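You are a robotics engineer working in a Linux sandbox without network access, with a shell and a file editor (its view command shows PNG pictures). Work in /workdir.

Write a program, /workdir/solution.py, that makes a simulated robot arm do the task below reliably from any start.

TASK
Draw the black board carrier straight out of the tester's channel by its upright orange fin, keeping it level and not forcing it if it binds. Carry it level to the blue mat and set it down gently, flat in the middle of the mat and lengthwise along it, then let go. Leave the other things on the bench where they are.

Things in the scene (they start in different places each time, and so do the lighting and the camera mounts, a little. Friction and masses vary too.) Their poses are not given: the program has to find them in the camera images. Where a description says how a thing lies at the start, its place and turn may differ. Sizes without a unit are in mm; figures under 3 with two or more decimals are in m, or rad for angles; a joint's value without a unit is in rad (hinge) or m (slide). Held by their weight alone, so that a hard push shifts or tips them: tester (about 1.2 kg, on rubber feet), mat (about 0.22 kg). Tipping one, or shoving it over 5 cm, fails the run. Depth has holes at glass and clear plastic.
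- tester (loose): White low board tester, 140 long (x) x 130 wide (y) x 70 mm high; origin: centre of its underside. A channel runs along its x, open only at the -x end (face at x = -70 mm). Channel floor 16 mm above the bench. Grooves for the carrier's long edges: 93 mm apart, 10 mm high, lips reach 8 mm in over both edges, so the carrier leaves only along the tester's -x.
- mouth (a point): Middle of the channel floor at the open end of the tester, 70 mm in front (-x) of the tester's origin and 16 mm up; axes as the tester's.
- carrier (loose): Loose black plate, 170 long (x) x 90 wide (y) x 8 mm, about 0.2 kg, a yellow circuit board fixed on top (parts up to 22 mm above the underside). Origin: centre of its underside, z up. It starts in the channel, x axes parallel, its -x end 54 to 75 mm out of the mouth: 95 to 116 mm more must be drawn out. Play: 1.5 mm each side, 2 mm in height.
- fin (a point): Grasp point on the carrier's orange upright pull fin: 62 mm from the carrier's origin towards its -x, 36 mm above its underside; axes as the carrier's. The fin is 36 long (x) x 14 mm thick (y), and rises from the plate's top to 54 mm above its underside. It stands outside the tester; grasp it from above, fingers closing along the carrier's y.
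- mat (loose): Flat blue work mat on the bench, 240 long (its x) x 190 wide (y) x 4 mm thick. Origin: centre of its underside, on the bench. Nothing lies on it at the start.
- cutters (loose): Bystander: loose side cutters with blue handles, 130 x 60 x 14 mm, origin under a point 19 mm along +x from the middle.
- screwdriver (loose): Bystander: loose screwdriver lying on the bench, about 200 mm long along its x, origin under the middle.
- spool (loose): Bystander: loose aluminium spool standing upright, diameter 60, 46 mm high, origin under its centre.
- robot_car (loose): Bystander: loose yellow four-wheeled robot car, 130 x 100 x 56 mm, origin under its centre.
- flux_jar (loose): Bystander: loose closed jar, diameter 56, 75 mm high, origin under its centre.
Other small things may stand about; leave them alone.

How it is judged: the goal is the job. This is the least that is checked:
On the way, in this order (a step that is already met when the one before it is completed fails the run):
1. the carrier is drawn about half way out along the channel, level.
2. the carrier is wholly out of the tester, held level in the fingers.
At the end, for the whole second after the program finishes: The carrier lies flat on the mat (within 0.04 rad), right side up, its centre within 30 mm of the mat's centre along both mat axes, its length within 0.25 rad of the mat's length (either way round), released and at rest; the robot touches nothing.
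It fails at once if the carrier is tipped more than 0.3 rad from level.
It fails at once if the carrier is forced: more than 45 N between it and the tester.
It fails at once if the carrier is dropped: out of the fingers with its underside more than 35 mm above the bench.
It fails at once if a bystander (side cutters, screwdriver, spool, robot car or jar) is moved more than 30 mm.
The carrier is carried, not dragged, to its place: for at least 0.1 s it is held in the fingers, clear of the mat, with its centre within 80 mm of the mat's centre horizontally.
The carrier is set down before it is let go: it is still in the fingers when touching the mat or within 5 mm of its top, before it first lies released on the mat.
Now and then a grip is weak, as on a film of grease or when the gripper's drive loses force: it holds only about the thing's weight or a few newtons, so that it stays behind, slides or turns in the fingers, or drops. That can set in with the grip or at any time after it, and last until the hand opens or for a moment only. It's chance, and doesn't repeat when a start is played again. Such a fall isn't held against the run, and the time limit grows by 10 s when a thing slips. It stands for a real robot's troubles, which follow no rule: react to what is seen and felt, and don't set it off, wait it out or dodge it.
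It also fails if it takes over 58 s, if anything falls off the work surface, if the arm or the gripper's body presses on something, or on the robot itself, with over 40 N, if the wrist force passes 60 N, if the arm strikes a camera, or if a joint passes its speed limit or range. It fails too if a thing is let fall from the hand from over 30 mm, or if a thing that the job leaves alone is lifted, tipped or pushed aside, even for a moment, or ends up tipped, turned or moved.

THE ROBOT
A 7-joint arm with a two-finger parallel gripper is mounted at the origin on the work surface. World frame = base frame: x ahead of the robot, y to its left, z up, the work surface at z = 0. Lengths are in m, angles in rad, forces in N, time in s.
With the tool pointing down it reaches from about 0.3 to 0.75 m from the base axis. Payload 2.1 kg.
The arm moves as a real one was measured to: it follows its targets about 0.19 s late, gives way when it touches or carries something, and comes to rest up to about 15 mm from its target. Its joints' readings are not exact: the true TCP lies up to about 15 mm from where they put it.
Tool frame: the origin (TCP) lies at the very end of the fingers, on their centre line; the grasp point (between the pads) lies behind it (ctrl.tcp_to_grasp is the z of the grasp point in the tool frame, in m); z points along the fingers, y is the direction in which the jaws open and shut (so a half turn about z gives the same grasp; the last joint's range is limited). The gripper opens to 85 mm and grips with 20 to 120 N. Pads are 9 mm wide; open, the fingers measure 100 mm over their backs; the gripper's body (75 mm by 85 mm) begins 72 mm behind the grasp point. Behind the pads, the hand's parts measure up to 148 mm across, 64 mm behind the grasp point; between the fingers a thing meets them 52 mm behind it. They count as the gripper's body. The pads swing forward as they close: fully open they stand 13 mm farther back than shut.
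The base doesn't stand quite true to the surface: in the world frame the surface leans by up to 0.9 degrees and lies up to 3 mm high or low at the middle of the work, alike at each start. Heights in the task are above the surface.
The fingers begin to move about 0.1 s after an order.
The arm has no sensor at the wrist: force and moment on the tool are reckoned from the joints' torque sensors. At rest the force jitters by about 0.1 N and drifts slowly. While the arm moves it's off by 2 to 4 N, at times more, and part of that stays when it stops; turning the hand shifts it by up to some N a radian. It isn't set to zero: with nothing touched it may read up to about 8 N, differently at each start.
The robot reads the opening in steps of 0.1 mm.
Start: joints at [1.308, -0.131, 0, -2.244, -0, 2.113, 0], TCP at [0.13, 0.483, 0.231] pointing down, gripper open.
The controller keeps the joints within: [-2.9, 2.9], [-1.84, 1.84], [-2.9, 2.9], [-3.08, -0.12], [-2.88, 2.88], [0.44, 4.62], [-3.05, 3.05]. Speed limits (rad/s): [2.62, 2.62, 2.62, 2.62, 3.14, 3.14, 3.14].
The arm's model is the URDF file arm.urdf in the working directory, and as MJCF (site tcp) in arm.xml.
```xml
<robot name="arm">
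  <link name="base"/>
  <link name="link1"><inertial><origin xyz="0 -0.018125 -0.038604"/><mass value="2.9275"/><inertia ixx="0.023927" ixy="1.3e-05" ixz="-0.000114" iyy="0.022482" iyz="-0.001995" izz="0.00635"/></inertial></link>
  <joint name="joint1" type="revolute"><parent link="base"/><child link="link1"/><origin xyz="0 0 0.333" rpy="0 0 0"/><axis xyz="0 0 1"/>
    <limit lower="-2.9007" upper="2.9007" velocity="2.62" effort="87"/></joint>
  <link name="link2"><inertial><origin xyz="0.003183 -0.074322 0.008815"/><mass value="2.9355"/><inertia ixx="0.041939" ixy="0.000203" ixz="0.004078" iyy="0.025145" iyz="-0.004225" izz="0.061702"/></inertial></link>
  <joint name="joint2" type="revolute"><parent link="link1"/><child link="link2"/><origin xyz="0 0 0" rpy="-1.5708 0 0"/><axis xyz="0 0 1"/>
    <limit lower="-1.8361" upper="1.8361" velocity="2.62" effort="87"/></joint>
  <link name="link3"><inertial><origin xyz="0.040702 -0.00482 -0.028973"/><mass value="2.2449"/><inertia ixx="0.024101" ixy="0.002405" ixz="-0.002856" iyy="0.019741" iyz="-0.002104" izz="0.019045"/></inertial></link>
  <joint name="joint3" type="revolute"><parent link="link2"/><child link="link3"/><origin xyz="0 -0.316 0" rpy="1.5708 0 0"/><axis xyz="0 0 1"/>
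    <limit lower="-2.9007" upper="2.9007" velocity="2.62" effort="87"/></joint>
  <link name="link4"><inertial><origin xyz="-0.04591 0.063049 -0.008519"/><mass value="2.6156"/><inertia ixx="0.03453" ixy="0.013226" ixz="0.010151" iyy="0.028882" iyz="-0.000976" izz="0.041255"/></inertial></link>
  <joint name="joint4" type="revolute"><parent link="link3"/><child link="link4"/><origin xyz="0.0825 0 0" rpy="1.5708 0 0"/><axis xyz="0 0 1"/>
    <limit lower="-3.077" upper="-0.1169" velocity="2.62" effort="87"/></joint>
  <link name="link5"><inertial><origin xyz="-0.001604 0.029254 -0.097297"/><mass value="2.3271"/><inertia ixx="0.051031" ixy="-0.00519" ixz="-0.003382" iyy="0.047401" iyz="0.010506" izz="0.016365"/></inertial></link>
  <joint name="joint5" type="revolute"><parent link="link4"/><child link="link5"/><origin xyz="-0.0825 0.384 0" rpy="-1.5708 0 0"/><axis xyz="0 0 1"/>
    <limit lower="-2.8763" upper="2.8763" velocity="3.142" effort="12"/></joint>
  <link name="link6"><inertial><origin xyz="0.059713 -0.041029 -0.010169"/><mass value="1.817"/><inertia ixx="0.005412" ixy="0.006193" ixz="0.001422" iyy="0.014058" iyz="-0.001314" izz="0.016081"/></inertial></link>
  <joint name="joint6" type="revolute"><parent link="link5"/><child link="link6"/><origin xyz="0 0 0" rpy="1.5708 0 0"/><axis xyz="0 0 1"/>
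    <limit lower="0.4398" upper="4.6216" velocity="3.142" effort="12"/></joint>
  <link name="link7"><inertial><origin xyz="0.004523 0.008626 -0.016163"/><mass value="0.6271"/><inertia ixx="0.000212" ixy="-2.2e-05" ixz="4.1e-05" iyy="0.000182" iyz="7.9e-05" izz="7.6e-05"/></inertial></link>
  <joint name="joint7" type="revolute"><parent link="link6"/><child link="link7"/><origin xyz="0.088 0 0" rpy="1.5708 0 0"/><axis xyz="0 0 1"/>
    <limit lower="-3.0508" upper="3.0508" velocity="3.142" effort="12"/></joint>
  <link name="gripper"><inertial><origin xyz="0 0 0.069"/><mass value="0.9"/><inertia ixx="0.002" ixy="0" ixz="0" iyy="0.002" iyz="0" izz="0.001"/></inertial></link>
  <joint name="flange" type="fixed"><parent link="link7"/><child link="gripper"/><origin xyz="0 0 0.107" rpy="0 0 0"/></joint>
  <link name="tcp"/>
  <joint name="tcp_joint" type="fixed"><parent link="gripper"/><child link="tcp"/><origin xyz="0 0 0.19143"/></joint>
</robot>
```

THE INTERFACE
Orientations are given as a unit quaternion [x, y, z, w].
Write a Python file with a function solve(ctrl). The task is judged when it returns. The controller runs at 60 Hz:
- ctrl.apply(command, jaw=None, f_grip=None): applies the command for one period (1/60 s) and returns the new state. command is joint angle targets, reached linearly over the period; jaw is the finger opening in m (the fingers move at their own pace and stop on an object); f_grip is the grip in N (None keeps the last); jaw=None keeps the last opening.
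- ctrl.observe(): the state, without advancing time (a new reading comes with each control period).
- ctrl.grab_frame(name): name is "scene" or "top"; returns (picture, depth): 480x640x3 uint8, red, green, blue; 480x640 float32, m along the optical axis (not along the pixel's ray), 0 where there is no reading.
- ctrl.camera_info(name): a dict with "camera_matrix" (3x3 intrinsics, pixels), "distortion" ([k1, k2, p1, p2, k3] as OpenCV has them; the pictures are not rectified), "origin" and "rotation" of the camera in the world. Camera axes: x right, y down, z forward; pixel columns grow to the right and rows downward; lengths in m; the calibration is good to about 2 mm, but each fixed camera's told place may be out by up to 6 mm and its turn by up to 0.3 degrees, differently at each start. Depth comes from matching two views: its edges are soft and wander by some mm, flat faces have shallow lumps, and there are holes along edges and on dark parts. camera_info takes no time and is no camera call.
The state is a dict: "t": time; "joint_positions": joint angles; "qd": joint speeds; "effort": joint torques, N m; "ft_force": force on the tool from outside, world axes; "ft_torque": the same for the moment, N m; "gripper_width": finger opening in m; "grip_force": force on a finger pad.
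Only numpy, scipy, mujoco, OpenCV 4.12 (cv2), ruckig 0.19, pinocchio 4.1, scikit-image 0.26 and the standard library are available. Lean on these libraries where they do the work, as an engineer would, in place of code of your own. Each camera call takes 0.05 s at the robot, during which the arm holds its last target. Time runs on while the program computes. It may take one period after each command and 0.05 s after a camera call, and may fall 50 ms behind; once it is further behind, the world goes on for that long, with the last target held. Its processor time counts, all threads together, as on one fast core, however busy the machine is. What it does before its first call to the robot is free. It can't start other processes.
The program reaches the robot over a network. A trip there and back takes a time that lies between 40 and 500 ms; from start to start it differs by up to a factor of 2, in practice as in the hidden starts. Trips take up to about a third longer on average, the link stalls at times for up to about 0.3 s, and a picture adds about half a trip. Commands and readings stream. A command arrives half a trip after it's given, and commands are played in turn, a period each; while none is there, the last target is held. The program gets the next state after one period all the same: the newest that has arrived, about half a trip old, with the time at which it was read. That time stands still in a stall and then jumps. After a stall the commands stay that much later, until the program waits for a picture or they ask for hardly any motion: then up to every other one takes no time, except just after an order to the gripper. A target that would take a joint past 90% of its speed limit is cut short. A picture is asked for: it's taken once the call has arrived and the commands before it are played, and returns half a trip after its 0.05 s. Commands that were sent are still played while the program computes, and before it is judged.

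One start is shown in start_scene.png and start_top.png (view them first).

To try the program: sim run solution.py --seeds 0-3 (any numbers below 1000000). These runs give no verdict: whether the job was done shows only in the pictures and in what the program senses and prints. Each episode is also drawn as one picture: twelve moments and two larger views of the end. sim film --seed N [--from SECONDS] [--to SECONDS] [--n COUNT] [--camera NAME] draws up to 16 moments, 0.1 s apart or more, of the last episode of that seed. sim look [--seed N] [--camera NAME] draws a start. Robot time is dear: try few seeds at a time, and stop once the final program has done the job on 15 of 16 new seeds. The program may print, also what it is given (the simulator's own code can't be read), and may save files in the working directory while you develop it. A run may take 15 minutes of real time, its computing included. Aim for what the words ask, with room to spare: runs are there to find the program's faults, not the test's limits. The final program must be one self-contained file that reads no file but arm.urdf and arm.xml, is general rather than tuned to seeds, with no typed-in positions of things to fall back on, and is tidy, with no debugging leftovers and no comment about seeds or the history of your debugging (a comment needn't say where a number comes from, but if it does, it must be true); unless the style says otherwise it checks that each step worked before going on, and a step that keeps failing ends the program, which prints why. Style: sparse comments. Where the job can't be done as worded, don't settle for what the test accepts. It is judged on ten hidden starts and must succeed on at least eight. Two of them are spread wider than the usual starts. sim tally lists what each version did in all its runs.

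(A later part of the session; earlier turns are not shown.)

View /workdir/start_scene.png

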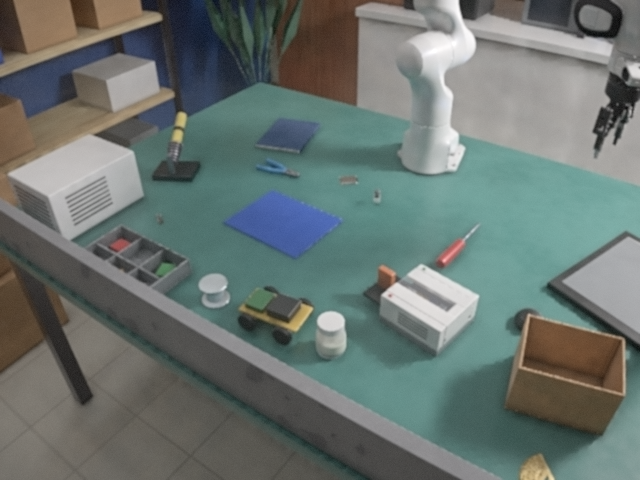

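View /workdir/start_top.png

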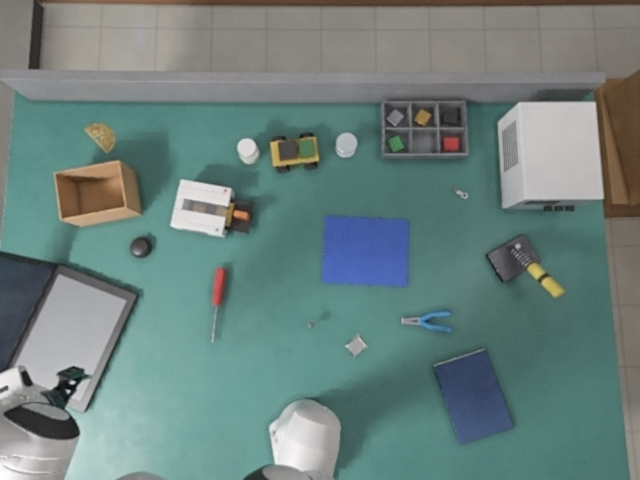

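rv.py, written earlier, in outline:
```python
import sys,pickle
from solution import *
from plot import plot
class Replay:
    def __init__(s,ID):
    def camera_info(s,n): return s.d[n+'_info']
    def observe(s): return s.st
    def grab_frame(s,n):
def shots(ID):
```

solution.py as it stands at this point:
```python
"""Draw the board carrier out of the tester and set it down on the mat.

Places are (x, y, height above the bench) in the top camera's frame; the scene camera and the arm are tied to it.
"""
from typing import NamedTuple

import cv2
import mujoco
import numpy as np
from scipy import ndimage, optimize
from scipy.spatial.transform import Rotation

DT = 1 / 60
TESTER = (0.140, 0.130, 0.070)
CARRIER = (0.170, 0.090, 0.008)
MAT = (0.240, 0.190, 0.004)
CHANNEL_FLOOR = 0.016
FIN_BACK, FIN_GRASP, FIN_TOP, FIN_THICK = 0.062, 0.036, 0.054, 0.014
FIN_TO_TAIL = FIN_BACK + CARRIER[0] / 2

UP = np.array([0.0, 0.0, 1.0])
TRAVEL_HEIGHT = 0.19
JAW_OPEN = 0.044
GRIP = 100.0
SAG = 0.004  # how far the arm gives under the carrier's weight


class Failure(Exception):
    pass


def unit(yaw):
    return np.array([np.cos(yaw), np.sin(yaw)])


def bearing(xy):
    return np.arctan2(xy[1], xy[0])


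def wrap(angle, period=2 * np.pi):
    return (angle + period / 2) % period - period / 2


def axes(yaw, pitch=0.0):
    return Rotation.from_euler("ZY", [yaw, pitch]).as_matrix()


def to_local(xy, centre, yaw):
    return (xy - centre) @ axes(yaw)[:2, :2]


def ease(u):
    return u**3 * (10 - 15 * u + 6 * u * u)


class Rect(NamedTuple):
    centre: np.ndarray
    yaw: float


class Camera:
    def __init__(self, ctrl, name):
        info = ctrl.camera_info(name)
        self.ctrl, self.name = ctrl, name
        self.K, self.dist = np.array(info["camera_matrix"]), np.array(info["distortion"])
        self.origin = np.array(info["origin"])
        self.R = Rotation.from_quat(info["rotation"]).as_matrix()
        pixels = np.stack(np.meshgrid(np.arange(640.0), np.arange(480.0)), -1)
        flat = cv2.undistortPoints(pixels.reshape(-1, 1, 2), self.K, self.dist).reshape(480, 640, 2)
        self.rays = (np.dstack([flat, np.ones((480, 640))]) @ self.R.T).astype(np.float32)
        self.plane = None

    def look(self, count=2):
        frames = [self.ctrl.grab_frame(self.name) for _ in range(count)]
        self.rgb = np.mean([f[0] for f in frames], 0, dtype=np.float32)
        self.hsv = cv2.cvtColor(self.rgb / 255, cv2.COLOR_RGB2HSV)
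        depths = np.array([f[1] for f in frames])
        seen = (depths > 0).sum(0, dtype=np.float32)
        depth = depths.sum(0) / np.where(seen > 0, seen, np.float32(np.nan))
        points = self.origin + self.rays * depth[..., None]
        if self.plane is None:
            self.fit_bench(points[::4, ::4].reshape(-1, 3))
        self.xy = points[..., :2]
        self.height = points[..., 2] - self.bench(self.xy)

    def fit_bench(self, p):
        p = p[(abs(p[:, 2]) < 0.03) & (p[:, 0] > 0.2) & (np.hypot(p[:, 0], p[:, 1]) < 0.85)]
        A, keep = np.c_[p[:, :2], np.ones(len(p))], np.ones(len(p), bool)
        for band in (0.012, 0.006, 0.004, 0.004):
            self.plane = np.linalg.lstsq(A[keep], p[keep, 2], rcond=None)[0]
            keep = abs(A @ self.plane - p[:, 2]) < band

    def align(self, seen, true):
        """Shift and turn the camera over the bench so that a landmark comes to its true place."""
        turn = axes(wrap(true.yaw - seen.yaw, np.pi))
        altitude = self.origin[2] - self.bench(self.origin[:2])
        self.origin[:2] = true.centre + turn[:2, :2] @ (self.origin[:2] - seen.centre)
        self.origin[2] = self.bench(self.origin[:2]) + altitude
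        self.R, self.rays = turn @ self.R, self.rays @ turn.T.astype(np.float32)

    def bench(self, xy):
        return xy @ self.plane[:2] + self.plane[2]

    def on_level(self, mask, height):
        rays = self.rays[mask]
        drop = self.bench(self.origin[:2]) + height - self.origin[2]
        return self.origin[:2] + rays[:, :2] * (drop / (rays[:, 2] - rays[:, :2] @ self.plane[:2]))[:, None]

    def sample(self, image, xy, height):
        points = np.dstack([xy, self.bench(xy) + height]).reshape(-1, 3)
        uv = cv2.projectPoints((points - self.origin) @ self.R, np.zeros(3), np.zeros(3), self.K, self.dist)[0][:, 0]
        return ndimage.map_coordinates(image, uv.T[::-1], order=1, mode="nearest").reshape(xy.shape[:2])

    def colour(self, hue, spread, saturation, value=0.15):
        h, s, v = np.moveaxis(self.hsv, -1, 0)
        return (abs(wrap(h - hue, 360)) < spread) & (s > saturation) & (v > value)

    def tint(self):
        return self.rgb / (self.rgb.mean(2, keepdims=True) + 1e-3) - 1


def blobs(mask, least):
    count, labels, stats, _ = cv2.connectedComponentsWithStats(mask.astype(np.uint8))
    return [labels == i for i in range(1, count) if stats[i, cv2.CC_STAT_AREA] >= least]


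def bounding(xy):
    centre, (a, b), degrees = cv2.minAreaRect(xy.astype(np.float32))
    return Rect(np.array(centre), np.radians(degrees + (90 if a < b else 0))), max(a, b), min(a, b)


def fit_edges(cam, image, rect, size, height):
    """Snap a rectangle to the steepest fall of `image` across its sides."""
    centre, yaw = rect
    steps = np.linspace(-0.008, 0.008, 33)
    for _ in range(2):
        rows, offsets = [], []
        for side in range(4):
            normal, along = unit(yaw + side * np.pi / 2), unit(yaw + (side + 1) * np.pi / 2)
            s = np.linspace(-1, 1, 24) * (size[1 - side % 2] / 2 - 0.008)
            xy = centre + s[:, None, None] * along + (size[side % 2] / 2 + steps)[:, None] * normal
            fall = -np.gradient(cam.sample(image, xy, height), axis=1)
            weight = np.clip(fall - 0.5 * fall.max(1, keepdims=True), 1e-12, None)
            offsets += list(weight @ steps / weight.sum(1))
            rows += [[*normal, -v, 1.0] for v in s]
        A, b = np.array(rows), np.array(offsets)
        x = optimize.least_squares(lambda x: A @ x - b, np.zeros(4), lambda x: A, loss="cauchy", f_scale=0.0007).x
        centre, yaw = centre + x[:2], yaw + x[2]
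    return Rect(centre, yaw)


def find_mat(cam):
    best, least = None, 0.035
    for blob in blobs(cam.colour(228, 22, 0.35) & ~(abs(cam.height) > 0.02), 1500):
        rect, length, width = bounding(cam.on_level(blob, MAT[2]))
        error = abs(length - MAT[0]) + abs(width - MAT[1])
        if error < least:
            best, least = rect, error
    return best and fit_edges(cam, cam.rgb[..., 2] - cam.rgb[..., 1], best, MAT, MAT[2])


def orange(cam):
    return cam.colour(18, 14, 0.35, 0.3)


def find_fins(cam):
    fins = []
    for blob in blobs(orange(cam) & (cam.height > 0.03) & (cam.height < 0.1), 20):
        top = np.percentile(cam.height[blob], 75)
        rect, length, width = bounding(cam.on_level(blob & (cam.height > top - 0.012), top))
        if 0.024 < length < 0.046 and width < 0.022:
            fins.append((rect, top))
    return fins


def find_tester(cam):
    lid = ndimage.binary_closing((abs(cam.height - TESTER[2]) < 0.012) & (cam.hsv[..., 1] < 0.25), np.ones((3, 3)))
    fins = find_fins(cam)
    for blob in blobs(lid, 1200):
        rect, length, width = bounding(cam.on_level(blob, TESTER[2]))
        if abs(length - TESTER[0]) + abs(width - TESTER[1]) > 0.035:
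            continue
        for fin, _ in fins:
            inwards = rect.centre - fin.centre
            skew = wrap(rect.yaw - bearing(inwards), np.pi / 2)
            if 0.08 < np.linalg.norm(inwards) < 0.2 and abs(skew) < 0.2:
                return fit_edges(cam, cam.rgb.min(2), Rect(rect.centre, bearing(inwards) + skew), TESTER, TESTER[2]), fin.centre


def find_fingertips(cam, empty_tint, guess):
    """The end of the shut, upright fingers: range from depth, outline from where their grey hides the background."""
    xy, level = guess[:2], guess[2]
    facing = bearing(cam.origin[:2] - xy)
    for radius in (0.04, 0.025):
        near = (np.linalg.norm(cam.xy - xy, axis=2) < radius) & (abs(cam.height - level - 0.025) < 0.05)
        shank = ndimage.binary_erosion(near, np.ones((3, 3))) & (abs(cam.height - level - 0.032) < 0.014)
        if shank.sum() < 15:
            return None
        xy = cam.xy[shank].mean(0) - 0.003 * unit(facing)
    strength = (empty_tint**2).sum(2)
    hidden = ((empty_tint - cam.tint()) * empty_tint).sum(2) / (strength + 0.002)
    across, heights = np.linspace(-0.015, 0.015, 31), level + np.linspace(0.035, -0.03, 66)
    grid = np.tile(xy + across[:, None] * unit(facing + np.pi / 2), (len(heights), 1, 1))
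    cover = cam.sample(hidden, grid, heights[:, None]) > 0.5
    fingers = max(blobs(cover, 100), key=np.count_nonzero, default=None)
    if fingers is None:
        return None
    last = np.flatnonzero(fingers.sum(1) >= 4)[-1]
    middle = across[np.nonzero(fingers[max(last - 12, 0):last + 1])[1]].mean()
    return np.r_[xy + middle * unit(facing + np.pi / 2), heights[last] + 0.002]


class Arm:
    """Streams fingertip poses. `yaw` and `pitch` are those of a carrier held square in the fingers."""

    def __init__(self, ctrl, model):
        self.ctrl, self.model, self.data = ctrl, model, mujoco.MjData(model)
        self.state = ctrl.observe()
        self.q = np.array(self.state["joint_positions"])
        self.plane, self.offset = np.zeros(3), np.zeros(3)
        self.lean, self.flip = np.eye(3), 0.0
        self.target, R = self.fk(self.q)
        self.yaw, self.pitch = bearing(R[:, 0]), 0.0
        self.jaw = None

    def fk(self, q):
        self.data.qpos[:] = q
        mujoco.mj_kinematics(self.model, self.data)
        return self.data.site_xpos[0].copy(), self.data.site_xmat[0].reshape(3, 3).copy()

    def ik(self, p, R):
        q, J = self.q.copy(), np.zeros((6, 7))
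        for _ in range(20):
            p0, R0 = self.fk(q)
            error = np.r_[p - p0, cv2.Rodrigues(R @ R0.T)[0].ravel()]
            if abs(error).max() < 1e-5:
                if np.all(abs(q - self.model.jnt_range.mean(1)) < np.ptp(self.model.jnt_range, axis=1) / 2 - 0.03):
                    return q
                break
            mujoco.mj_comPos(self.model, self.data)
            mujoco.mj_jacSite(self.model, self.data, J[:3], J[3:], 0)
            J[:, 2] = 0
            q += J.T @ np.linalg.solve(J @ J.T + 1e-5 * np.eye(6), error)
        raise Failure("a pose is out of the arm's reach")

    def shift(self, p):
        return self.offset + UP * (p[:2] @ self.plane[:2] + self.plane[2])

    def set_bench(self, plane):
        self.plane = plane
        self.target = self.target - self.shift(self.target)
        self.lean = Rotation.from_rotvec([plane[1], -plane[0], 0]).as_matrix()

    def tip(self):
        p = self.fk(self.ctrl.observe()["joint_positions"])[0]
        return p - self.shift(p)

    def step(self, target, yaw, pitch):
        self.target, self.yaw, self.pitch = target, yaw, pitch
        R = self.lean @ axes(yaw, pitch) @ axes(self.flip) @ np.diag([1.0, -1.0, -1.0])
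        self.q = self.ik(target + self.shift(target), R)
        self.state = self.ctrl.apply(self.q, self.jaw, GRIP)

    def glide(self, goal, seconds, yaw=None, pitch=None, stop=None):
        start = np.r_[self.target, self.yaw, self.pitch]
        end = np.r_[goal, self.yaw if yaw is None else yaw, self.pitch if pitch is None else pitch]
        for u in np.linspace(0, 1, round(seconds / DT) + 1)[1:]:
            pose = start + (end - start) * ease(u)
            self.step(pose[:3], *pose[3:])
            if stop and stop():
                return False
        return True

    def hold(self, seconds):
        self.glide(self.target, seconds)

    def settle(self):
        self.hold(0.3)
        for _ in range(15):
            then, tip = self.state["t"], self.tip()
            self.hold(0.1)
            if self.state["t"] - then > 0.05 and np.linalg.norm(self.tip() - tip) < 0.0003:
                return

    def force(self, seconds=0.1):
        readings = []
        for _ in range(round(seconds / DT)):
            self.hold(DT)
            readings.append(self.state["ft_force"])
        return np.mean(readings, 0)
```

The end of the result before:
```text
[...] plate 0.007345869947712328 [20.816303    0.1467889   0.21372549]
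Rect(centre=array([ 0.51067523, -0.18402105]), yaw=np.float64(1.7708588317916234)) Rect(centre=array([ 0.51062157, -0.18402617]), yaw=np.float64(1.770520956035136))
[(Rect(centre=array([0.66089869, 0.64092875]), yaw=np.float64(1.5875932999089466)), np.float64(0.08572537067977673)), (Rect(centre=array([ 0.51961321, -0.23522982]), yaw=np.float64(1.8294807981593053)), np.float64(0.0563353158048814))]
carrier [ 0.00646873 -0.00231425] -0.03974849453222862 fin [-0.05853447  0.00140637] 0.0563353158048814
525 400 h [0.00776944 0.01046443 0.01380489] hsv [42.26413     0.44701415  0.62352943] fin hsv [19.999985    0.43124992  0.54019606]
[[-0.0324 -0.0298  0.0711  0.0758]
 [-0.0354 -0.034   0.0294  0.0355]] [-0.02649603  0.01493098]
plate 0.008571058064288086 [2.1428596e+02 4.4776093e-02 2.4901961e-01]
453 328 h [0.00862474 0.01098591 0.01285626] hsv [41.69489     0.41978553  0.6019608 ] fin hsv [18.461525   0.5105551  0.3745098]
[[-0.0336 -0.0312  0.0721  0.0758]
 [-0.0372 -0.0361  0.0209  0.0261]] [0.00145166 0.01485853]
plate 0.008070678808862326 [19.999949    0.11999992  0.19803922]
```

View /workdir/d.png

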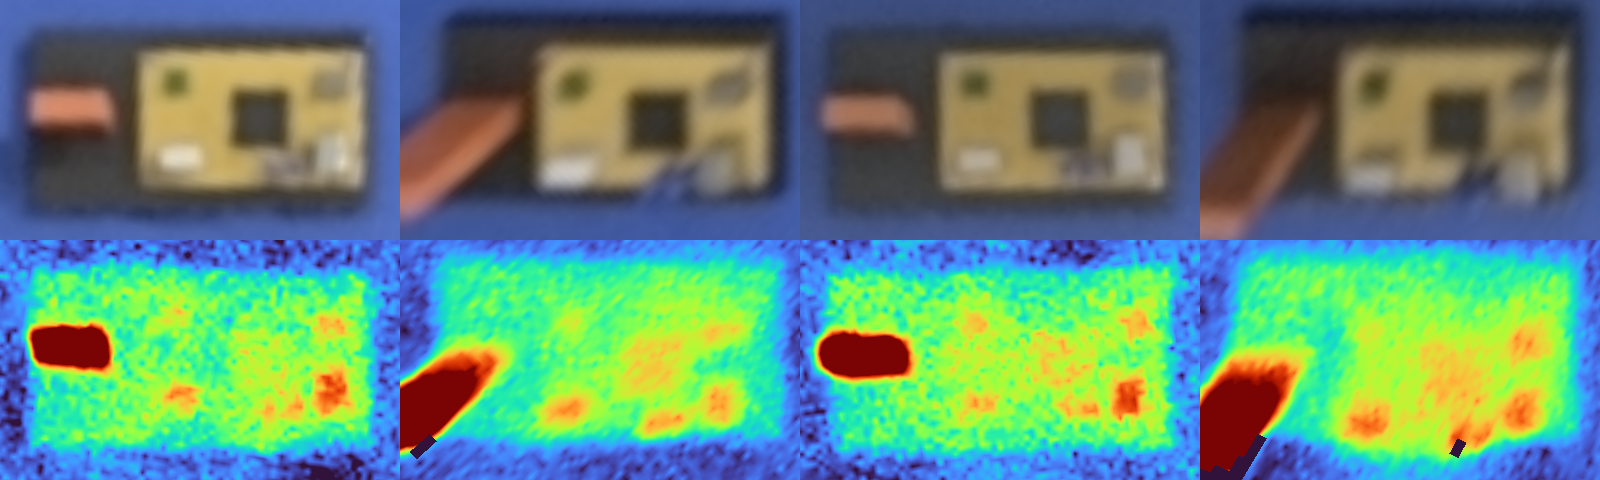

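```bash
cd /workdir; python3 - <<'E'
s=open('solution.py').read()
s=s[:s.index("def find_tester(cam):")]
s=s.replace('''from typing import NamedTuple
''','''from collections import deque
from typing import NamedTuple
''').replace('''import numpy as np
from scipy import''','''import numpy as np
import ruckig
from scipy import''')
s=s.replace('''FIN_TO_TAIL = FIN_BACK + CARRIER[0] / 2
''','''FIN_TO_TAIL = FIN_BACK + CARRIER[0] / 2
BOARD = (0.112, 0.072, 0.010)  # measured in the pictures
FIN_TO_BOARD = 0.085
''')
s=s.replace('''TRAVEL_HEIGHT = 0.19
''','''TRAVEL_HEIGHT = 0.19
CARRY_HEIGHT = 0.025
EXIT_GAP = 0.03
''').replace('''SAG = 0.004  # how far the arm gives under the carrier's weight
''','''PULL_LIMIT = 10.0
SAG = 0.004  # how far the arm gives under the carrier's weight
ATTEMPTS = 4
''')
s=s.replace('''class Failure(Exception):
    pass
''','''class Failure(Exception):
    """The job cannot go on."""


class Setback(Exception):
    """This attempt is spoilt: put the carrier down, look again and start anew."""
''')
s=s.replace('''def ease(u):
    return u**3 * (10 - 15 * u + 6 * u * u)
''','''def progress(length, speed):
    """The share of a move done at each control period, jerk-limited."""
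    request, path = ruckig.InputParameter(1), ruckig.Trajectory(1)
    request.target_position = [1.0]
    rate = speed / max(length, 1e-4)
    request.max_velocity, request.max_acceleration, request.max_jerk = [rate], [rate / 0.35], [rate / 0.07]
    ruckig.Ruckig(1).calculate(request, path)
    return [path.at_time(t)[0][0] for t in np.arange(DT, path.duration, DT)] + [1.0]
''')
s=s.replace('''class Camera:''','''class Carrier(NamedTuple):
    foot: np.ndarray  # the point of the underside below the fin's middle
    yaw: float
    pitch: float  # positive when the tail, the end away from the fin, is low

    def point(self, along, up=0.0):
        return self.foot + axes(self.yaw, self.pitch) @ [along, 0.0, up]


class Camera:''')
s=s.replace('''def fit_edges(cam, image, rect, size, height):
    """Snap a rectangle to the steepest fall of `image` across its sides."""''','''def fit_edges(cam, image, rect, size, height, slope=0.0):
    """Snap a rectangle to the steepest fall of `image` across its sides."""''')
s=s.replace("cam.sample(image, xy, height), axis=1)","cam.sample(image, xy, height + slope * to_local(xy, *rect)[..., 0]), axis=1)")
s=s.replace('''def orange(cam):
    return cam.colour(18, 14, 0.35, 0.3)


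''','').replace("orange(cam) &","cam.colour(18, 14, 0.3, 0.25) &").replace("fins.append((rect, top))","fins.append(np.r_[rect.centre, top])")
s+='''def find_tester(cam, known=None):
    """The mouth end is told by the fin in front of it, or by the `known` earlier pose."""
    lid = ndimage.binary_closing((abs(cam.height - TESTER[2]) < 0.012) & (cam.hsv[..., 1] < 0.25), np.ones((3, 3)))
    fronts = [known.centre - 0.12 * unit(known.yaw)] if known else [fin[:2] for fin in find_fins(cam)]
    for blob in blobs(lid, 1200):
        rect, length, width = bounding(cam.on_level(blob, TESTER[2]))
        if abs(length - TESTER[0]) + abs(width - TESTER[1]) > 0.035:
            continue
        for front in fronts:
            inwards = rect.centre - front
            skew = wrap(rect.yaw - bearing(inwards), np.pi / 2)
            if 0.06 < np.linalg.norm(inwards) < 0.2 and abs(skew) < 0.25:
                return fit_edges(cam, cam.rgb.min(2), Rect(rect.centre, bearing(inwards) + skew), TESTER, TESTER[2])
    return None


def engagement(foot, tester):
    """How much of a carrier whose fin stands at `foot` is still in the channel."""
    along, aside = to_local(foot[:2], *tester)
    return max(along + FIN_TO_TAIL + TESTER[0] / 2, 0.0) if abs(aside) < 0.03 else 0.0


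def yellow(cam):
    return cam.colour(47, 13, 0.28, 0.2)


def fit_carrier(cam, foot, yaw):
    """The carrier's pose from its circuit board, starting from a rough guess."""
    along, aside = np.moveaxis(to_local(cam.xy, foot[:2], yaw), -1, 0)
    board = yellow(cam) & (abs(along - FIN_TO_BOARD) < 0.085) & (abs(aside) < 0.047) & (cam.height < foot[2] + 0.03)
    board = ndimage.binary_opening(board, np.ones((2, 2)))
    inner = ndimage.binary_erosion(board)
    if inner.sum() < 80 or along[inner].std() < 0.01:
        return None
    slope, level = np.polyfit(along[inner], cam.height[inner], 1)
    middle = np.percentile(along[board], 2) + BOARD[0] / 2 - 0.002
    rough = Rect(foot[:2] + middle * unit(yaw), yaw)
    rect = fit_edges(cam, cam.rgb[..., 0] - cam.rgb[..., 2], rough, BOARD, level + slope * middle, slope)
    pitch = -np.arctan(slope)
    centre = np.r_[rect.centre, level + slope * to_local(rect.centre, foot[:2], yaw)[0]]
    return Carrier(centre - axes(rect.yaw, pitch) @ [FIN_TO_BOARD, 0.0, BOARD[2]], rect.yaw, pitch)


def find_carrier(cam, tester):
    for fin in find_fins(cam):
        foot = fin - UP * FIN_TOP
        inside = engagement(foot, tester)
        if 0.06 < inside < 0.14:
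            return Carrier(np.r_[fin[:2], CHANNEL_FLOOR], tester.yaw, 0.0)
        nearby = (np.linalg.norm(cam.xy - fin[:2], axis=2) < 0.15) & (cam.height < foot[2] + 0.03)
        for blob in blobs(ndimage.binary_closing(yellow(cam) & nearby), 150):
            rect, _, _ = bounding(cam.on_level(blob, foot[2] + BOARD[2]))
            heading = bearing(rect.centre - fin[:2])
            carrier = fit_carrier(cam, foot, heading + wrap(rect.yaw - heading, np.pi / 2))
            if carrier and np.linalg.norm(carrier.point(0, FIN_TOP) - fin) < 0.015:
                return carrier._replace(yaw=tester.yaw) if inside > 0.03 else carrier
    return None


def find_obstacles(cam, carrier):
    """Points (x, y, height) on what stands on the bench besides the carrier. Holes in the depth count as tall glass."""
    raised = ndimage.binary_opening(cam.height > 0.012, np.ones((2, 2)))
    holes = ndimage.binary_opening(np.isnan(cam.height), np.ones((4, 4)))
    points = np.r_[np.c_[cam.xy[raised], cam.height[raised]], np.c_[cam.on_level(holes, 0.04), np.full(holes.sum(), 0.1)]]
    own = abs(to_local(points[:, :2], carrier.point(FIN_BACK)[:2], carrier.yaw)) < np.array(CARRIER[:2]) / 2 + 0.012
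    return points[~own.all(1) & (points[:, 2] < 0.25)]


def find_fingertips(cam, empty_tint, guess):
    """The end of the shut, upright fingers: range from depth, outline from where their grey hides the background."""
    xy, level = guess[:2], guess[2]
    facing = bearing(cam.origin[:2] - xy)
    for radius in (0.04, 0.025):
        near = (np.linalg.norm(cam.xy - xy, axis=2) < radius) & (abs(cam.height - level - 0.025) < 0.05)
        shank = ndimage.binary_erosion(near, np.ones((3, 3))) & (abs(cam.height - level - 0.032) < 0.014)
        if shank.sum() < 15:
            return None
        xy = cam.xy[shank].mean(0) - 0.003 * unit(facing)
    strength = (empty_tint**2).sum(2)
    hidden = ((empty_tint - cam.tint()) * empty_tint).sum(2) / (strength + 0.002)
    across, heights = np.linspace(-0.015, 0.015, 31), level + np.linspace(0.035, -0.03, 66)
    grid = np.tile(xy + across[:, None] * unit(facing + np.pi / 2), (len(heights), 1, 1))
    fingers = max(blobs(cam.sample(hidden, grid, heights[:, None]) > 0.5, 150), key=np.count_nonzero, default=None)
    if fingers is None:
        return None
    last = np.flatnonzero(fingers.sum(1) >= 4)[-1]
    backdrop = cam.sample(strength, grid, heights[:, None])[max(last - 10, 0):last + 6, 8:-8]
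    if not 12 < last < len(heights) - 4 or np.percentile(backdrop, 10) < 0.01:
        return None
    middle = across[np.nonzero(fingers[last - 12:last + 1])[1]].mean()
    return np.r_[xy + middle * unit(facing + np.pi / 2), heights[last] + 0.002]


class Arm:
    """Streams fingertip poses. `yaw` and `pitch` are those of a carrier held square in the fingers."""

    def __init__(self, ctrl, model):
        self.ctrl, self.model, self.data = ctrl, model, mujoco.MjData(model)
        self.state = ctrl.observe()
        self.q = np.array(self.state["joint_positions"])
        self.forces = deque([self.state["ft_force"]], maxlen=9)
        self.plane, self.offset = np.zeros(3), np.zeros(3)
        self.lean, self.flip = np.eye(3), 0.0
        self.target, R = self.fk(self.q)
        self.yaw, self.pitch = bearing(R[:, 0]), 0.0
        self.jaw = None

    def fk(self, q):
        self.data.qpos[:] = q
        mujoco.mj_kinematics(self.model, self.data)
        return self.data.site_xpos[0].copy(), self.data.site_xmat[0].reshape(3, 3).copy()

    def ik(self, p, R):
        q, J = self.q.copy(), np.zeros((6, 7))
        low, high = self.model.jnt_range.T
        for _ in range(20):
            p0, R0 = self.fk(q)
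            error = np.r_[p - p0, Rotation.from_matrix(R @ R0.T).as_rotvec()]
            if abs(error).max() < 5e-5 and np.all((q > low + 0.03) & (q < high - 0.03)):
                return q
            mujoco.mj_comPos(self.model, self.data)
            mujoco.mj_jacSite(self.model, self.data, J[:3], J[3:], 0)
            J[:, 2] = 0  # keeps the elbow upright
            q += J.T @ np.linalg.solve(J @ J.T + 1e-5 * np.eye(6), error)
        raise Failure("a pose is out of the arm's reach")

    def shift(self, p):
        return self.offset + UP * (p[:2] @ self.plane[:2] + self.plane[2])

    def set_bench(self, plane):
        self.plane = plane
        self.target = self.target - self.shift(self.target)
        self.lean = Rotation.from_rotvec([plane[1], -plane[0], 0]).as_matrix()

    def calibrate(self, true_tip):
        error = self.tip() - true_tip
        self.offset, self.target = self.offset + error, self.target - error

    def choose_side(self, poses):
        """Of the two equal grasps, take one that keeps the last joint in range at all `poses` (xy, yaw)."""
        for flip in (0.0, np.pi, -np.pi):
            if all(abs(bearing(xy) - yaw - flip) < 2.7 for xy, yaw in poses):
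                self.yaw, self.flip = self.yaw + self.flip - flip, flip
                return
        raise Failure("the wrist cannot turn far enough")

    def tip(self):
        p = self.fk(self.ctrl.observe()["joint_positions"])[0]
        return p - self.shift(p)

    def force(self):
        return np.mean(self.forces, 0)

    def step(self, target, yaw, pitch):
        self.target, self.yaw, self.pitch = target, yaw, pitch
        R = self.lean @ axes(yaw, pitch) @ axes(self.flip) @ np.diag([1.0, -1.0, -1.0])
        self.q = self.ik(target + self.shift(target), R)
        self.state = self.ctrl.apply(self.q, self.jaw, GRIP)
        self.forces.append(self.state["ft_force"])

    def glide(self, goal, speed, yaw=None, pitch=None, stop=None):
        """A straight move; False if `stop` ended it early."""
        start = np.r_[self.target, self.yaw, self.pitch]
        change = np.r_[goal, self.yaw if yaw is None else yaw, self.pitch if pitch is None else pitch] - start
        for u in progress(max(np.linalg.norm(change[:3]), 0.15 * abs(change[3:]).max()), speed):
            pose = start + u * change
            self.step(pose[:3], *pose[3:])
            if stop and stop():
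                return False
        return True

    def swing(self, goal, yaw):
        """A fast move on an arc about the base, ending upright."""
        start = np.r_[np.hypot(*self.target[:2]), bearing(self.target), self.target[2], self.yaw, self.pitch]
        change = np.r_[np.hypot(*goal[:2]), bearing(goal), goal[2], yaw, 0.0] - start
        for u in progress(np.linalg.norm(change * [1, 0.5, 1, 0.2, 0.2]), 0.5):
            radius, azimuth, height, *turn = start + u * change
            self.step(np.r_[radius * unit(azimuth), height], *turn)

    def hold(self, seconds):
        for _ in range(round(seconds / DT)):
            self.step(self.target, self.yaw, self.pitch)

    def settle(self):
        self.hold(0.25)
        for _ in range(15):
            then, tip = self.state["t"], self.tip()
            self.hold(0.1)
            if self.state["t"] - then > 0.05 and np.linalg.norm(self.tip() - tip) < 0.0003:
                return

    def move_jaw(self, start, end, seconds):
        for self.jaw in np.linspace(start, end, round(seconds / DT)):
            self.hold(DT)


class Job:
    def __init__(self, ctrl):
        self.arm = Arm(ctrl, mujoco.MjModel.from_xml_path("arm.xml"))
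        self.top, self.scene = Camera(ctrl, "top"), Camera(ctrl, "scene")
        self.tip_height = FIN_GRASP + ctrl.tcp_to_grasp
        self.home, self.home_yaw = self.arm.target, self.arm.yaw
        self.tester = self.mat = None

    def say(self, text):
        print(f"{self.arm.state['t']:5.1f} s  {text}")

    def survey(self):
        for _ in range(3):
            self.top.look()
            self.mat = find_mat(self.top) or self.mat
            self.tester = find_tester(self.top, self.tester) or self.tester
            carrier = self.tester and find_carrier(self.top, self.tester)
            if self.mat and carrier:
                self.obstacles = find_obstacles(self.top, carrier)
                return carrier
        raise Failure(f"cannot see the {'mat' if not self.mat else 'carrier' if self.tester else 'tester and its fin'}")

    def tie_frames(self):
        self.scene.look()
        seen = find_mat(self.scene)
        if seen and np.linalg.norm(seen.centre - self.mat.centre) < 0.03:
            self.scene.align(seen, self.mat)
        self.arm.set_bench((self.top.plane + self.scene.plane) / 2)

    def goal(self, yaw):
        return Rect(self.mat.centre, yaw + wrap(self.mat.yaw - yaw, np.pi))

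    def has_fin(self):
        return FIN_THICK / 2 < self.arm.state["gripper_width"] < 1.4 * FIN_THICK

    def grip_lost(self):
        return not self.has_fin() or self.arm.state["grip_force"] < 0.4 * GRIP

    def expected(self):
        arm = self.arm
        return Carrier(arm.tip() - UP * self.tip_height, arm.yaw, 0.0)

    def look_at_load(self):
        """The held carrier as the scene camera sees it, or as the joints put it if the view is blocked."""
        self.arm.settle()
        self.scene.look()
        expected = self.expected()
        return fit_carrier(self.scene, expected.foot, expected.yaw) or expected

    def check_load(self):
        seen = self.look_at_load()
        slide = (self.expected().foot - seen.foot) @ axes(seen.yaw)
        self.say(f"in the fingers: {np.round(slide * 1000)} mm off, tilted {seen.pitch:+.3f} rad, {seen.foot[2] * 1000:.0f} mm up")
        if self.grip_lost() or abs(seen.pitch) > 0.06 or abs(slide[0]) > 0.012 or slide[2] > 0.012:
            raise Setback("the carrier has slipped in the fingers")
        return seen

    def locate_hand(self, carrier):
        arm = self.arm
        self.scene.look(1)
        empty_tint = self.scene.tint()
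        above = carrier.point(0, FIN_TOP) + UP * 0.04
        arm.jaw = 0.0
        arm.swing(np.r_[above[:2], TRAVEL_HEIGHT], carrier.yaw)
        for back, up in ((0.0, 0.0), (0.035, 0.0), (0.0, 0.035), (0.07, 0.02)):
            arm.glide(above + np.r_[-back * unit(carrier.yaw), up], 0.2)
            arm.settle()
            self.scene.look()
            tip = find_fingertips(self.scene, empty_tint, arm.tip())
            if tip is not None:
                arm.calibrate(tip)
                self.say(f"the joints misplace the fingertips by {np.round(arm.offset * 1000)} mm")
                return
        raise Setback("cannot see the fingertips")

    def grasp(self, carrier):
        arm, goal = self.arm, self.goal(carrier.yaw)
        arm.choose_side([(carrier.foot, carrier.yaw), (goal.centre - FIN_BACK * unit(goal.yaw), goal.yaw)])
        self.locate_hand(carrier)
        arm.jaw = JAW_OPEN
        arm.glide(carrier.point(0, FIN_TOP + 0.03), 0.1, pitch=carrier.pitch)
        free, spot = arm.force(), carrier.point(0, self.tip_height)
        reached = arm.glide(spot - UP * 0.002, 0.06, stop=lambda: arm.force()[2] - free[2] > 10)
        arm.settle()
        if not reached or np.linalg.norm(arm.tip() - spot) > 0.01:
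            raise Setback("the fingers met something on the way down")
        arm.move_jaw(JAW_OPEN, 0.0, 0.7)
        arm.settle()
        if self.grip_lost():
            raise Setback("no firm grip on the fin")

    def draw(self, carrier):
        arm, tester = self.arm, self.tester
        inwards = np.r_[unit(tester.yaw), 0.0]
        yaw = arm.yaw + wrap(tester.yaw - arm.yaw)
        start = arm.tip() + UP * (CHANNEL_FLOOR - carrier.foot[2])
        if carrier.pitch:
            arm.glide(start + UP * SAG, 0.02, yaw, 0.0)
        end = start - inwards * (engagement(carrier.foot, tester) + EXIT_GAP) + UP * SAG
        free = arm.force()

        def binds():
            pull = arm.force() - free
            return pull @ inwards > PULL_LIMIT or np.linalg.norm(pull) > 1.5 * PULL_LIMIT

        for speed, twist in ((0.035, 0.015), (0.02, -0.015), (0.02, None)):
            if arm.glide(end, speed, yaw, stop=lambda: self.grip_lost() or binds()):
                break
            if self.grip_lost():
                raise Setback("the grip gave way while drawing")
            self.say("the carrier binds: easing off")
            arm.glide(arm.tip() + 0.002 * inwards, 0.08)
            if twist is None:
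                self.release()
                raise Failure("the carrier keeps binding in the channel")
            arm.glide(arm.target, 0.01, yaw + twist)
            arm.settle()
        seen = self.check_load()
        along, aside = np.moveaxis(to_local(self.scene.xy, seen.foot[:2], seen.yaw), -1, 0)
        over_tail = (along > 0.06) & (along < FIN_TO_TAIL) & (abs(aside) < CARRIER[1] / 2)
        if np.count_nonzero(over_tail & (abs(self.scene.height - TESTER[2]) < 0.008)) > 60:
            raise Setback("the tester came along with the carrier")
        return seen

    def clear_height(self, start, end):
        """The height at which the carrier passes over everything between two poses."""
        tallest = 0.0
        for u in np.linspace(0, 1, 25):
            local = to_local(self.obstacles[:, :2], start.centre + u * (end.centre - start.centre), start.yaw + u * (end.yaw - start.yaw))
            under = (abs(local) < np.array(CARRIER[:2]) / 2 + 0.012).all(1)
            tallest = max(tallest, self.obstacles[under, 2].max(initial=0.0))
        return max(CARRY_HEIGHT, tallest + 0.02)

    def shift_load(self, seen, rect, height, speed, stop=None):
        """Move the carrier from where it is `seen` to lie level at `rect`, `height` above the bench."""
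        arm = self.arm
        turn = wrap(rect.yaw - seen.yaw)
        swivel = axes(seen.yaw + turn) @ axes(seen.yaw, seen.pitch).T
        tip = arm.tip()
        spot = np.r_[rect.centre - FIN_BACK * unit(rect.yaw), height] + swivel @ (tip - seen.foot)
        return arm.glide(spot, speed, arm.yaw + turn, arm.pitch - seen.pitch, stop)

    def carry(self, seen):
        arm = self.arm
        start = Rect(seen.point(FIN_BACK)[:2], seen.yaw)
        end = self.goal(start.yaw)
        height = self.clear_height(start, end)
        low = height == CARRY_HEIGHT
        self.say(f"carrying {height * 1000:.0f} mm above the bench")
        if seen.foot[2] < height - 0.012:
            self.shift_load(seen, start, height + SAG, 0.06, self.grip_lost)
            seen = self.check_load()
        # A slip in a firm-seeming grip shows only in pictures, so the way is taken in legs, but with no halt over obstacles.
        legs = int(np.linalg.norm(end.centre - start.centre) / 0.18) + 1 if low else 1
        for u in np.arange(1, legs + 1) / legs:
            rect = Rect(start.centre + u * (end.centre - start.centre), start.yaw + u * (end.yaw - start.yaw))
            self.shift_load(seen._replace(pitch=0.0), rect, height + SAG, 0.13, self.grip_lost if low else lambda: not self.has_fin())
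            seen = self.check_load()
        return seen

    def set_down(self, seen, rect):
        """Lower until the arm stays behind its target, which shows that the carrier is borne."""
        arm = self.arm
        if abs(seen.pitch) < 0.03:
            seen = seen._replace(pitch=0.0)
        self.shift_load(seen, rect, min(seen.foot[2], MAT[2] + 0.007), 0.04)
        depth = 0.014
        for _ in range(5):
            arm.glide(arm.target - UP * depth, 0.014, stop=lambda: not self.has_fin())
            arm.settle()
            if not self.has_fin() or arm.tip()[2] - arm.target[2] > 0.005:
                return
            depth = 0.004
        raise Failure("feel no support under the carrier")

    def put_down_here(self):
        if self.has_fin() and self.arm.jaw == 0.0:
            seen = self.look_at_load()
            tester = self.tester
            if self.has_fin() and not engagement(seen.foot, tester):
                self.set_down(seen, Rect(seen.point(FIN_BACK)[:2], seen.yaw))

    def release(self):
        arm = self.arm
        arm.glide(arm.tip() - UP * 0.002, 0.05)
        if self.has_fin():
            arm.move_jaw(0.008, 0.02, 0.25)
        arm.jaw = JAW_OPEN
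        for _ in range(20):
            arm.hold(0.1)
            if arm.state["gripper_width"] > JAW_OPEN - 0.005:
                break
        else:
            raise Failure("the fingers do not open")
        arm.glide(np.r_[arm.target[:2], TRAVEL_HEIGHT], 0.2)

    def is_placed(self, carrier):
        off = to_local(carrier.point(FIN_BACK)[:2], *self.mat)
        turn = wrap(carrier.yaw - self.mat.yaw, np.pi)
        self.say(f"the carrier lies {np.round(off * 1000)} mm and {turn:+.3f} rad from the mat's middle")
        return abs(off).max() < 0.018 and abs(turn) < 0.12 and carrier.point(FIN_BACK)[2] < MAT[2] + 0.006

    def run(self):
        arm = self.arm
        carrier = self.survey()
        self.tie_frames()
        carried = False
        for _ in range(ATTEMPTS):
            try:
                self.grasp(carrier)
                seen = self.draw(carrier) if engagement(carrier.foot, self.tester) else carrier
                seen = self.carry(seen)
                carried = True
                self.set_down(seen, self.goal(seen.yaw))
            except Setback as setback:
                self.say(setback)
                self.put_down_here()
            self.release()
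            arm.swing(self.home, self.home_yaw - arm.flip)
            carrier = self.survey()
            if self.is_placed(carrier) and carried:
                return self.say("done")
        raise Failure(f"the carrier is not in its place after {ATTEMPTS} attempts")


def solve(ctrl):
    job = Job(ctrl)
    try:
        job.run()
    except Failure as failure:
        job.say(f"giving up: {failure}")
'''
open('solution.py','w').write(s)
E
cat > v6.py <<'E'
from rv import *
import time
for ID in (34434,37152):
    r=Replay(ID);j=Job(r);t=time.time();c=j.survey();j.tie_frames();print(c,j.tester,time.time()-t);e=j.scene.tint()
    j.scene.look();j.arm.calibrate(find_fingertips(j.scene,e,j.arm.tip()));print(j.arm.offset)
    r.i=10
    for k in range(3):
        j.scene.look();j.arm.yaw=j.tester.yaw if k==0 else j.goal(c.yaw).yaw;x=j.expected();s=fit_carrier(j.scene,x.foot,x.yaw)
        print(((x.foot-s.foot)@axes(s.yaw)*1e3).round(1),round(s.yaw-x.yaw,3),round(s.pitch,3),s.foot.round(4))
        if k==0: print(j.clear_height(Rect(s.point(FIN_BACK)[:2],s.yaw),j.goal(s.yaw)))
    c=j.survey();print(c,j.tester,j.is_placed(c),[((f-c.point(0,FIN_TOP))@axes(c.yaw)).round(4) for f in find_fins(j.top)])
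    j.scene.look();print(fit_carrier(j.scene,c.foot,c.yaw))
E
python3 v6.py
```

```text
Carrier(foot=array([0.52262235, 0.12019084, 0.016     ]), yaw=np.float64(1.3496029002910315), pitch=0.0) Rect(centre=array([0.54822739, 0.23879127]), yaw=np.float64(1.3496029002910315)) 0.11857032775878906
[ 0.00242723 -0.00256857  0.002     ]
[2.7 2.7 2.8] -0.008 -0.01 [0.5032 0.0027 0.0167]
0.025
[-8.6 -4.6  4.4] -0.012 -0.034 [ 0.5039 -0.1585  0.0276]
[-8.  -2.   4.3] 0.01 -0.035 [ 0.5017 -0.1582  0.004 ]
  0.2 s  the carrier lies [12.  8.] mm and -0.023 rad from the mat's middle
Carrier(foot=array([ 0.49799591, -0.15784714,  0.00271233]), yaw=np.float64(1.4009751849768814), pitch=np.float64(-0.011785543272910625)) Rect(centre=array([0.5481961 , 0.23866485]), yaw=np.float64(1.3497668680569406)) True [array([-0.0011,  0.0004,  0.0002])]
Carrier(foot=array([ 0.49728512, -0.1586862 ,  0.00386423]), yaw=np.float64(1.4128603400907467), pitch=np.float64(-0.0006237299335599409))
Carrier(foot=array([0.6278258 , 0.07232194, 0.016     ]), yaw=np.float64(1.410395826325383), pitch=0.0) Rect(centre=array([0.6448261 , 0.17390299]), yaw=np.float64(1.410395826325383)) 0.09147524833679199
[ 0.00662543 -0.00163126  0.003     ]
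[ 4.1 -1.6  3.9] -0.053 -0.02 [ 0.608  -0.0658  0.0152]
0.052695494194854656
[-8.5 -2.8  3.3] -0.037 -0.048 [ 0.5234 -0.2349  0.0238]
[-8.  -1.8  2.8] -0.025 -0.042 [ 0.5212 -0.2339  0.0045]
  0.2 s  the carrier lies [10. -4.] mm and -0.088 rad from the mat's middle
Carrier(foot=array([ 0.51956074, -0.23467464,  0.00539861]), yaw=np.float64(1.6828597931216498), pitch=np.float64(0.011703428445940387)) Rect(centre=array([0.64480944, 0.17400358]), yaw=np.float64(1.4088720069257916)) True [array([ 0.7463, -0.1276,  0.034 ]), array([-0.0016, -0.0001, -0.0032])]
Carrier(foot=array([ 0.52020524, -0.23439906,  0.00412254]), yaw=np.float64(1.7153603662556074), pitch=np.float64(-0.012644002670694742))
```

```bash
cd /workdir; cat > v7.py <<'E'
from rv import *
rows=[]
for ID in (34434,37152):
    r=Replay(ID);j=Job(r);c=j.survey();j.tie_frames();e=j.scene.tint()
    j.scene.look();j.arm.calibrate(find_fingertips(j.scene,e,j.arm.tip()));row=[]
    for i in (8,10,12,14,18):
        r.i=i;j.scene.look();cam=j.scene
        if i<18: tip=j.arm.tip()
        print(i,tip.round(4),r.st['joint_positions'].round(3),np.degrees(Rotation.from_matrix(j.arm.fk(r.st['joint_positions'])[1]).as_euler('xyz')).round(2))
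        P=np.array([tip+UP*k for k in (0,.05,.1,.15)]);P[:,2]+=cam.bench(tip[:2])
        uv=cv2.projectPoints((P-cam.origin)@cam.R,np.zeros(3),np.zeros(3),cam.K,cam.dist)[0][:,0]
        if i<14:x,y=(uv[0]-[30,65]).astype(int)
        I=cv2.resize((cam.rgb[y:y+120,x:x+95,::-1]*1.3).clip(0,255).astype('u1'),None,fx=4.5,fy=4.5,interpolation=2)
        for u in uv: cv2.circle(I,tuple(((u-[x,y]+.5)*4.5).astype(int).tolist()),3,(0,255,0),-1)
        row.append(I)
    rows.append(np.hstack(row))
cv2.imwrite('d.png',np.vstack(rows))
E
python3 v7.py
```

View /workdir/d.png

```text
8 [0.5238 0.1208 0.0379] [ 0.234  0.303 -0.012 -2.249 -0.     2.539 -1.114] [-179.44    0.5    76.61]
10 [0.5012 0.0059 0.0368] [ 0.014  0.227 -0.007 -2.366 -0.     2.571 -1.326] [-178.8     0.39   76.42]
12 [ 0.5071 -0.1678  0.0493] [-0.315  0.255 -0.007 -2.286 -0.     2.556 -1.73 ] [179.16   0.24  80.71]
14 [ 0.5026 -0.1664  0.0256] [-0.315  0.309 -0.007 -2.276 -0.     2.575 -1.73 ] [-1.794e+02  3.000e-02  8.072e+01]
18 [ 0.5026 -0.1664  0.0256] [ 1.1   -0.23   0.011 -2.386 -0.     2.172 -0.326] [179.57  -0.82  82.26]
8 [0.6288 0.0727 0.0379] [ 0.123  0.533 -0.011 -1.863 -0.     2.391 -1.283] [-179.82    0.39   80.07]
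10 [ 0.6105 -0.0621  0.0364] [-0.095  0.494 -0.007 -1.928 -0.     2.404 -1.496] [-179.02    0.29   79.91]
12 [ 0.5275 -0.2428  0.0444] [-0.421  0.395 -0.007 -2.063 -0.     2.442 -2.183] [-179.14   -0.39  100.57]
14 [ 0.5243 -0.2414  0.0245] [-0.421  0.422 -0.007 -2.085 -0.     2.498 -2.183] [-1.7947e+02 -1.5000e-01  1.0058e+02]
18 [ 0.5243 -0.2414  0.0245] [ 1.094 -0.22   0.01  -2.377 -0.     2.169 -0.677] [179.46  -0.44 102.07]
```

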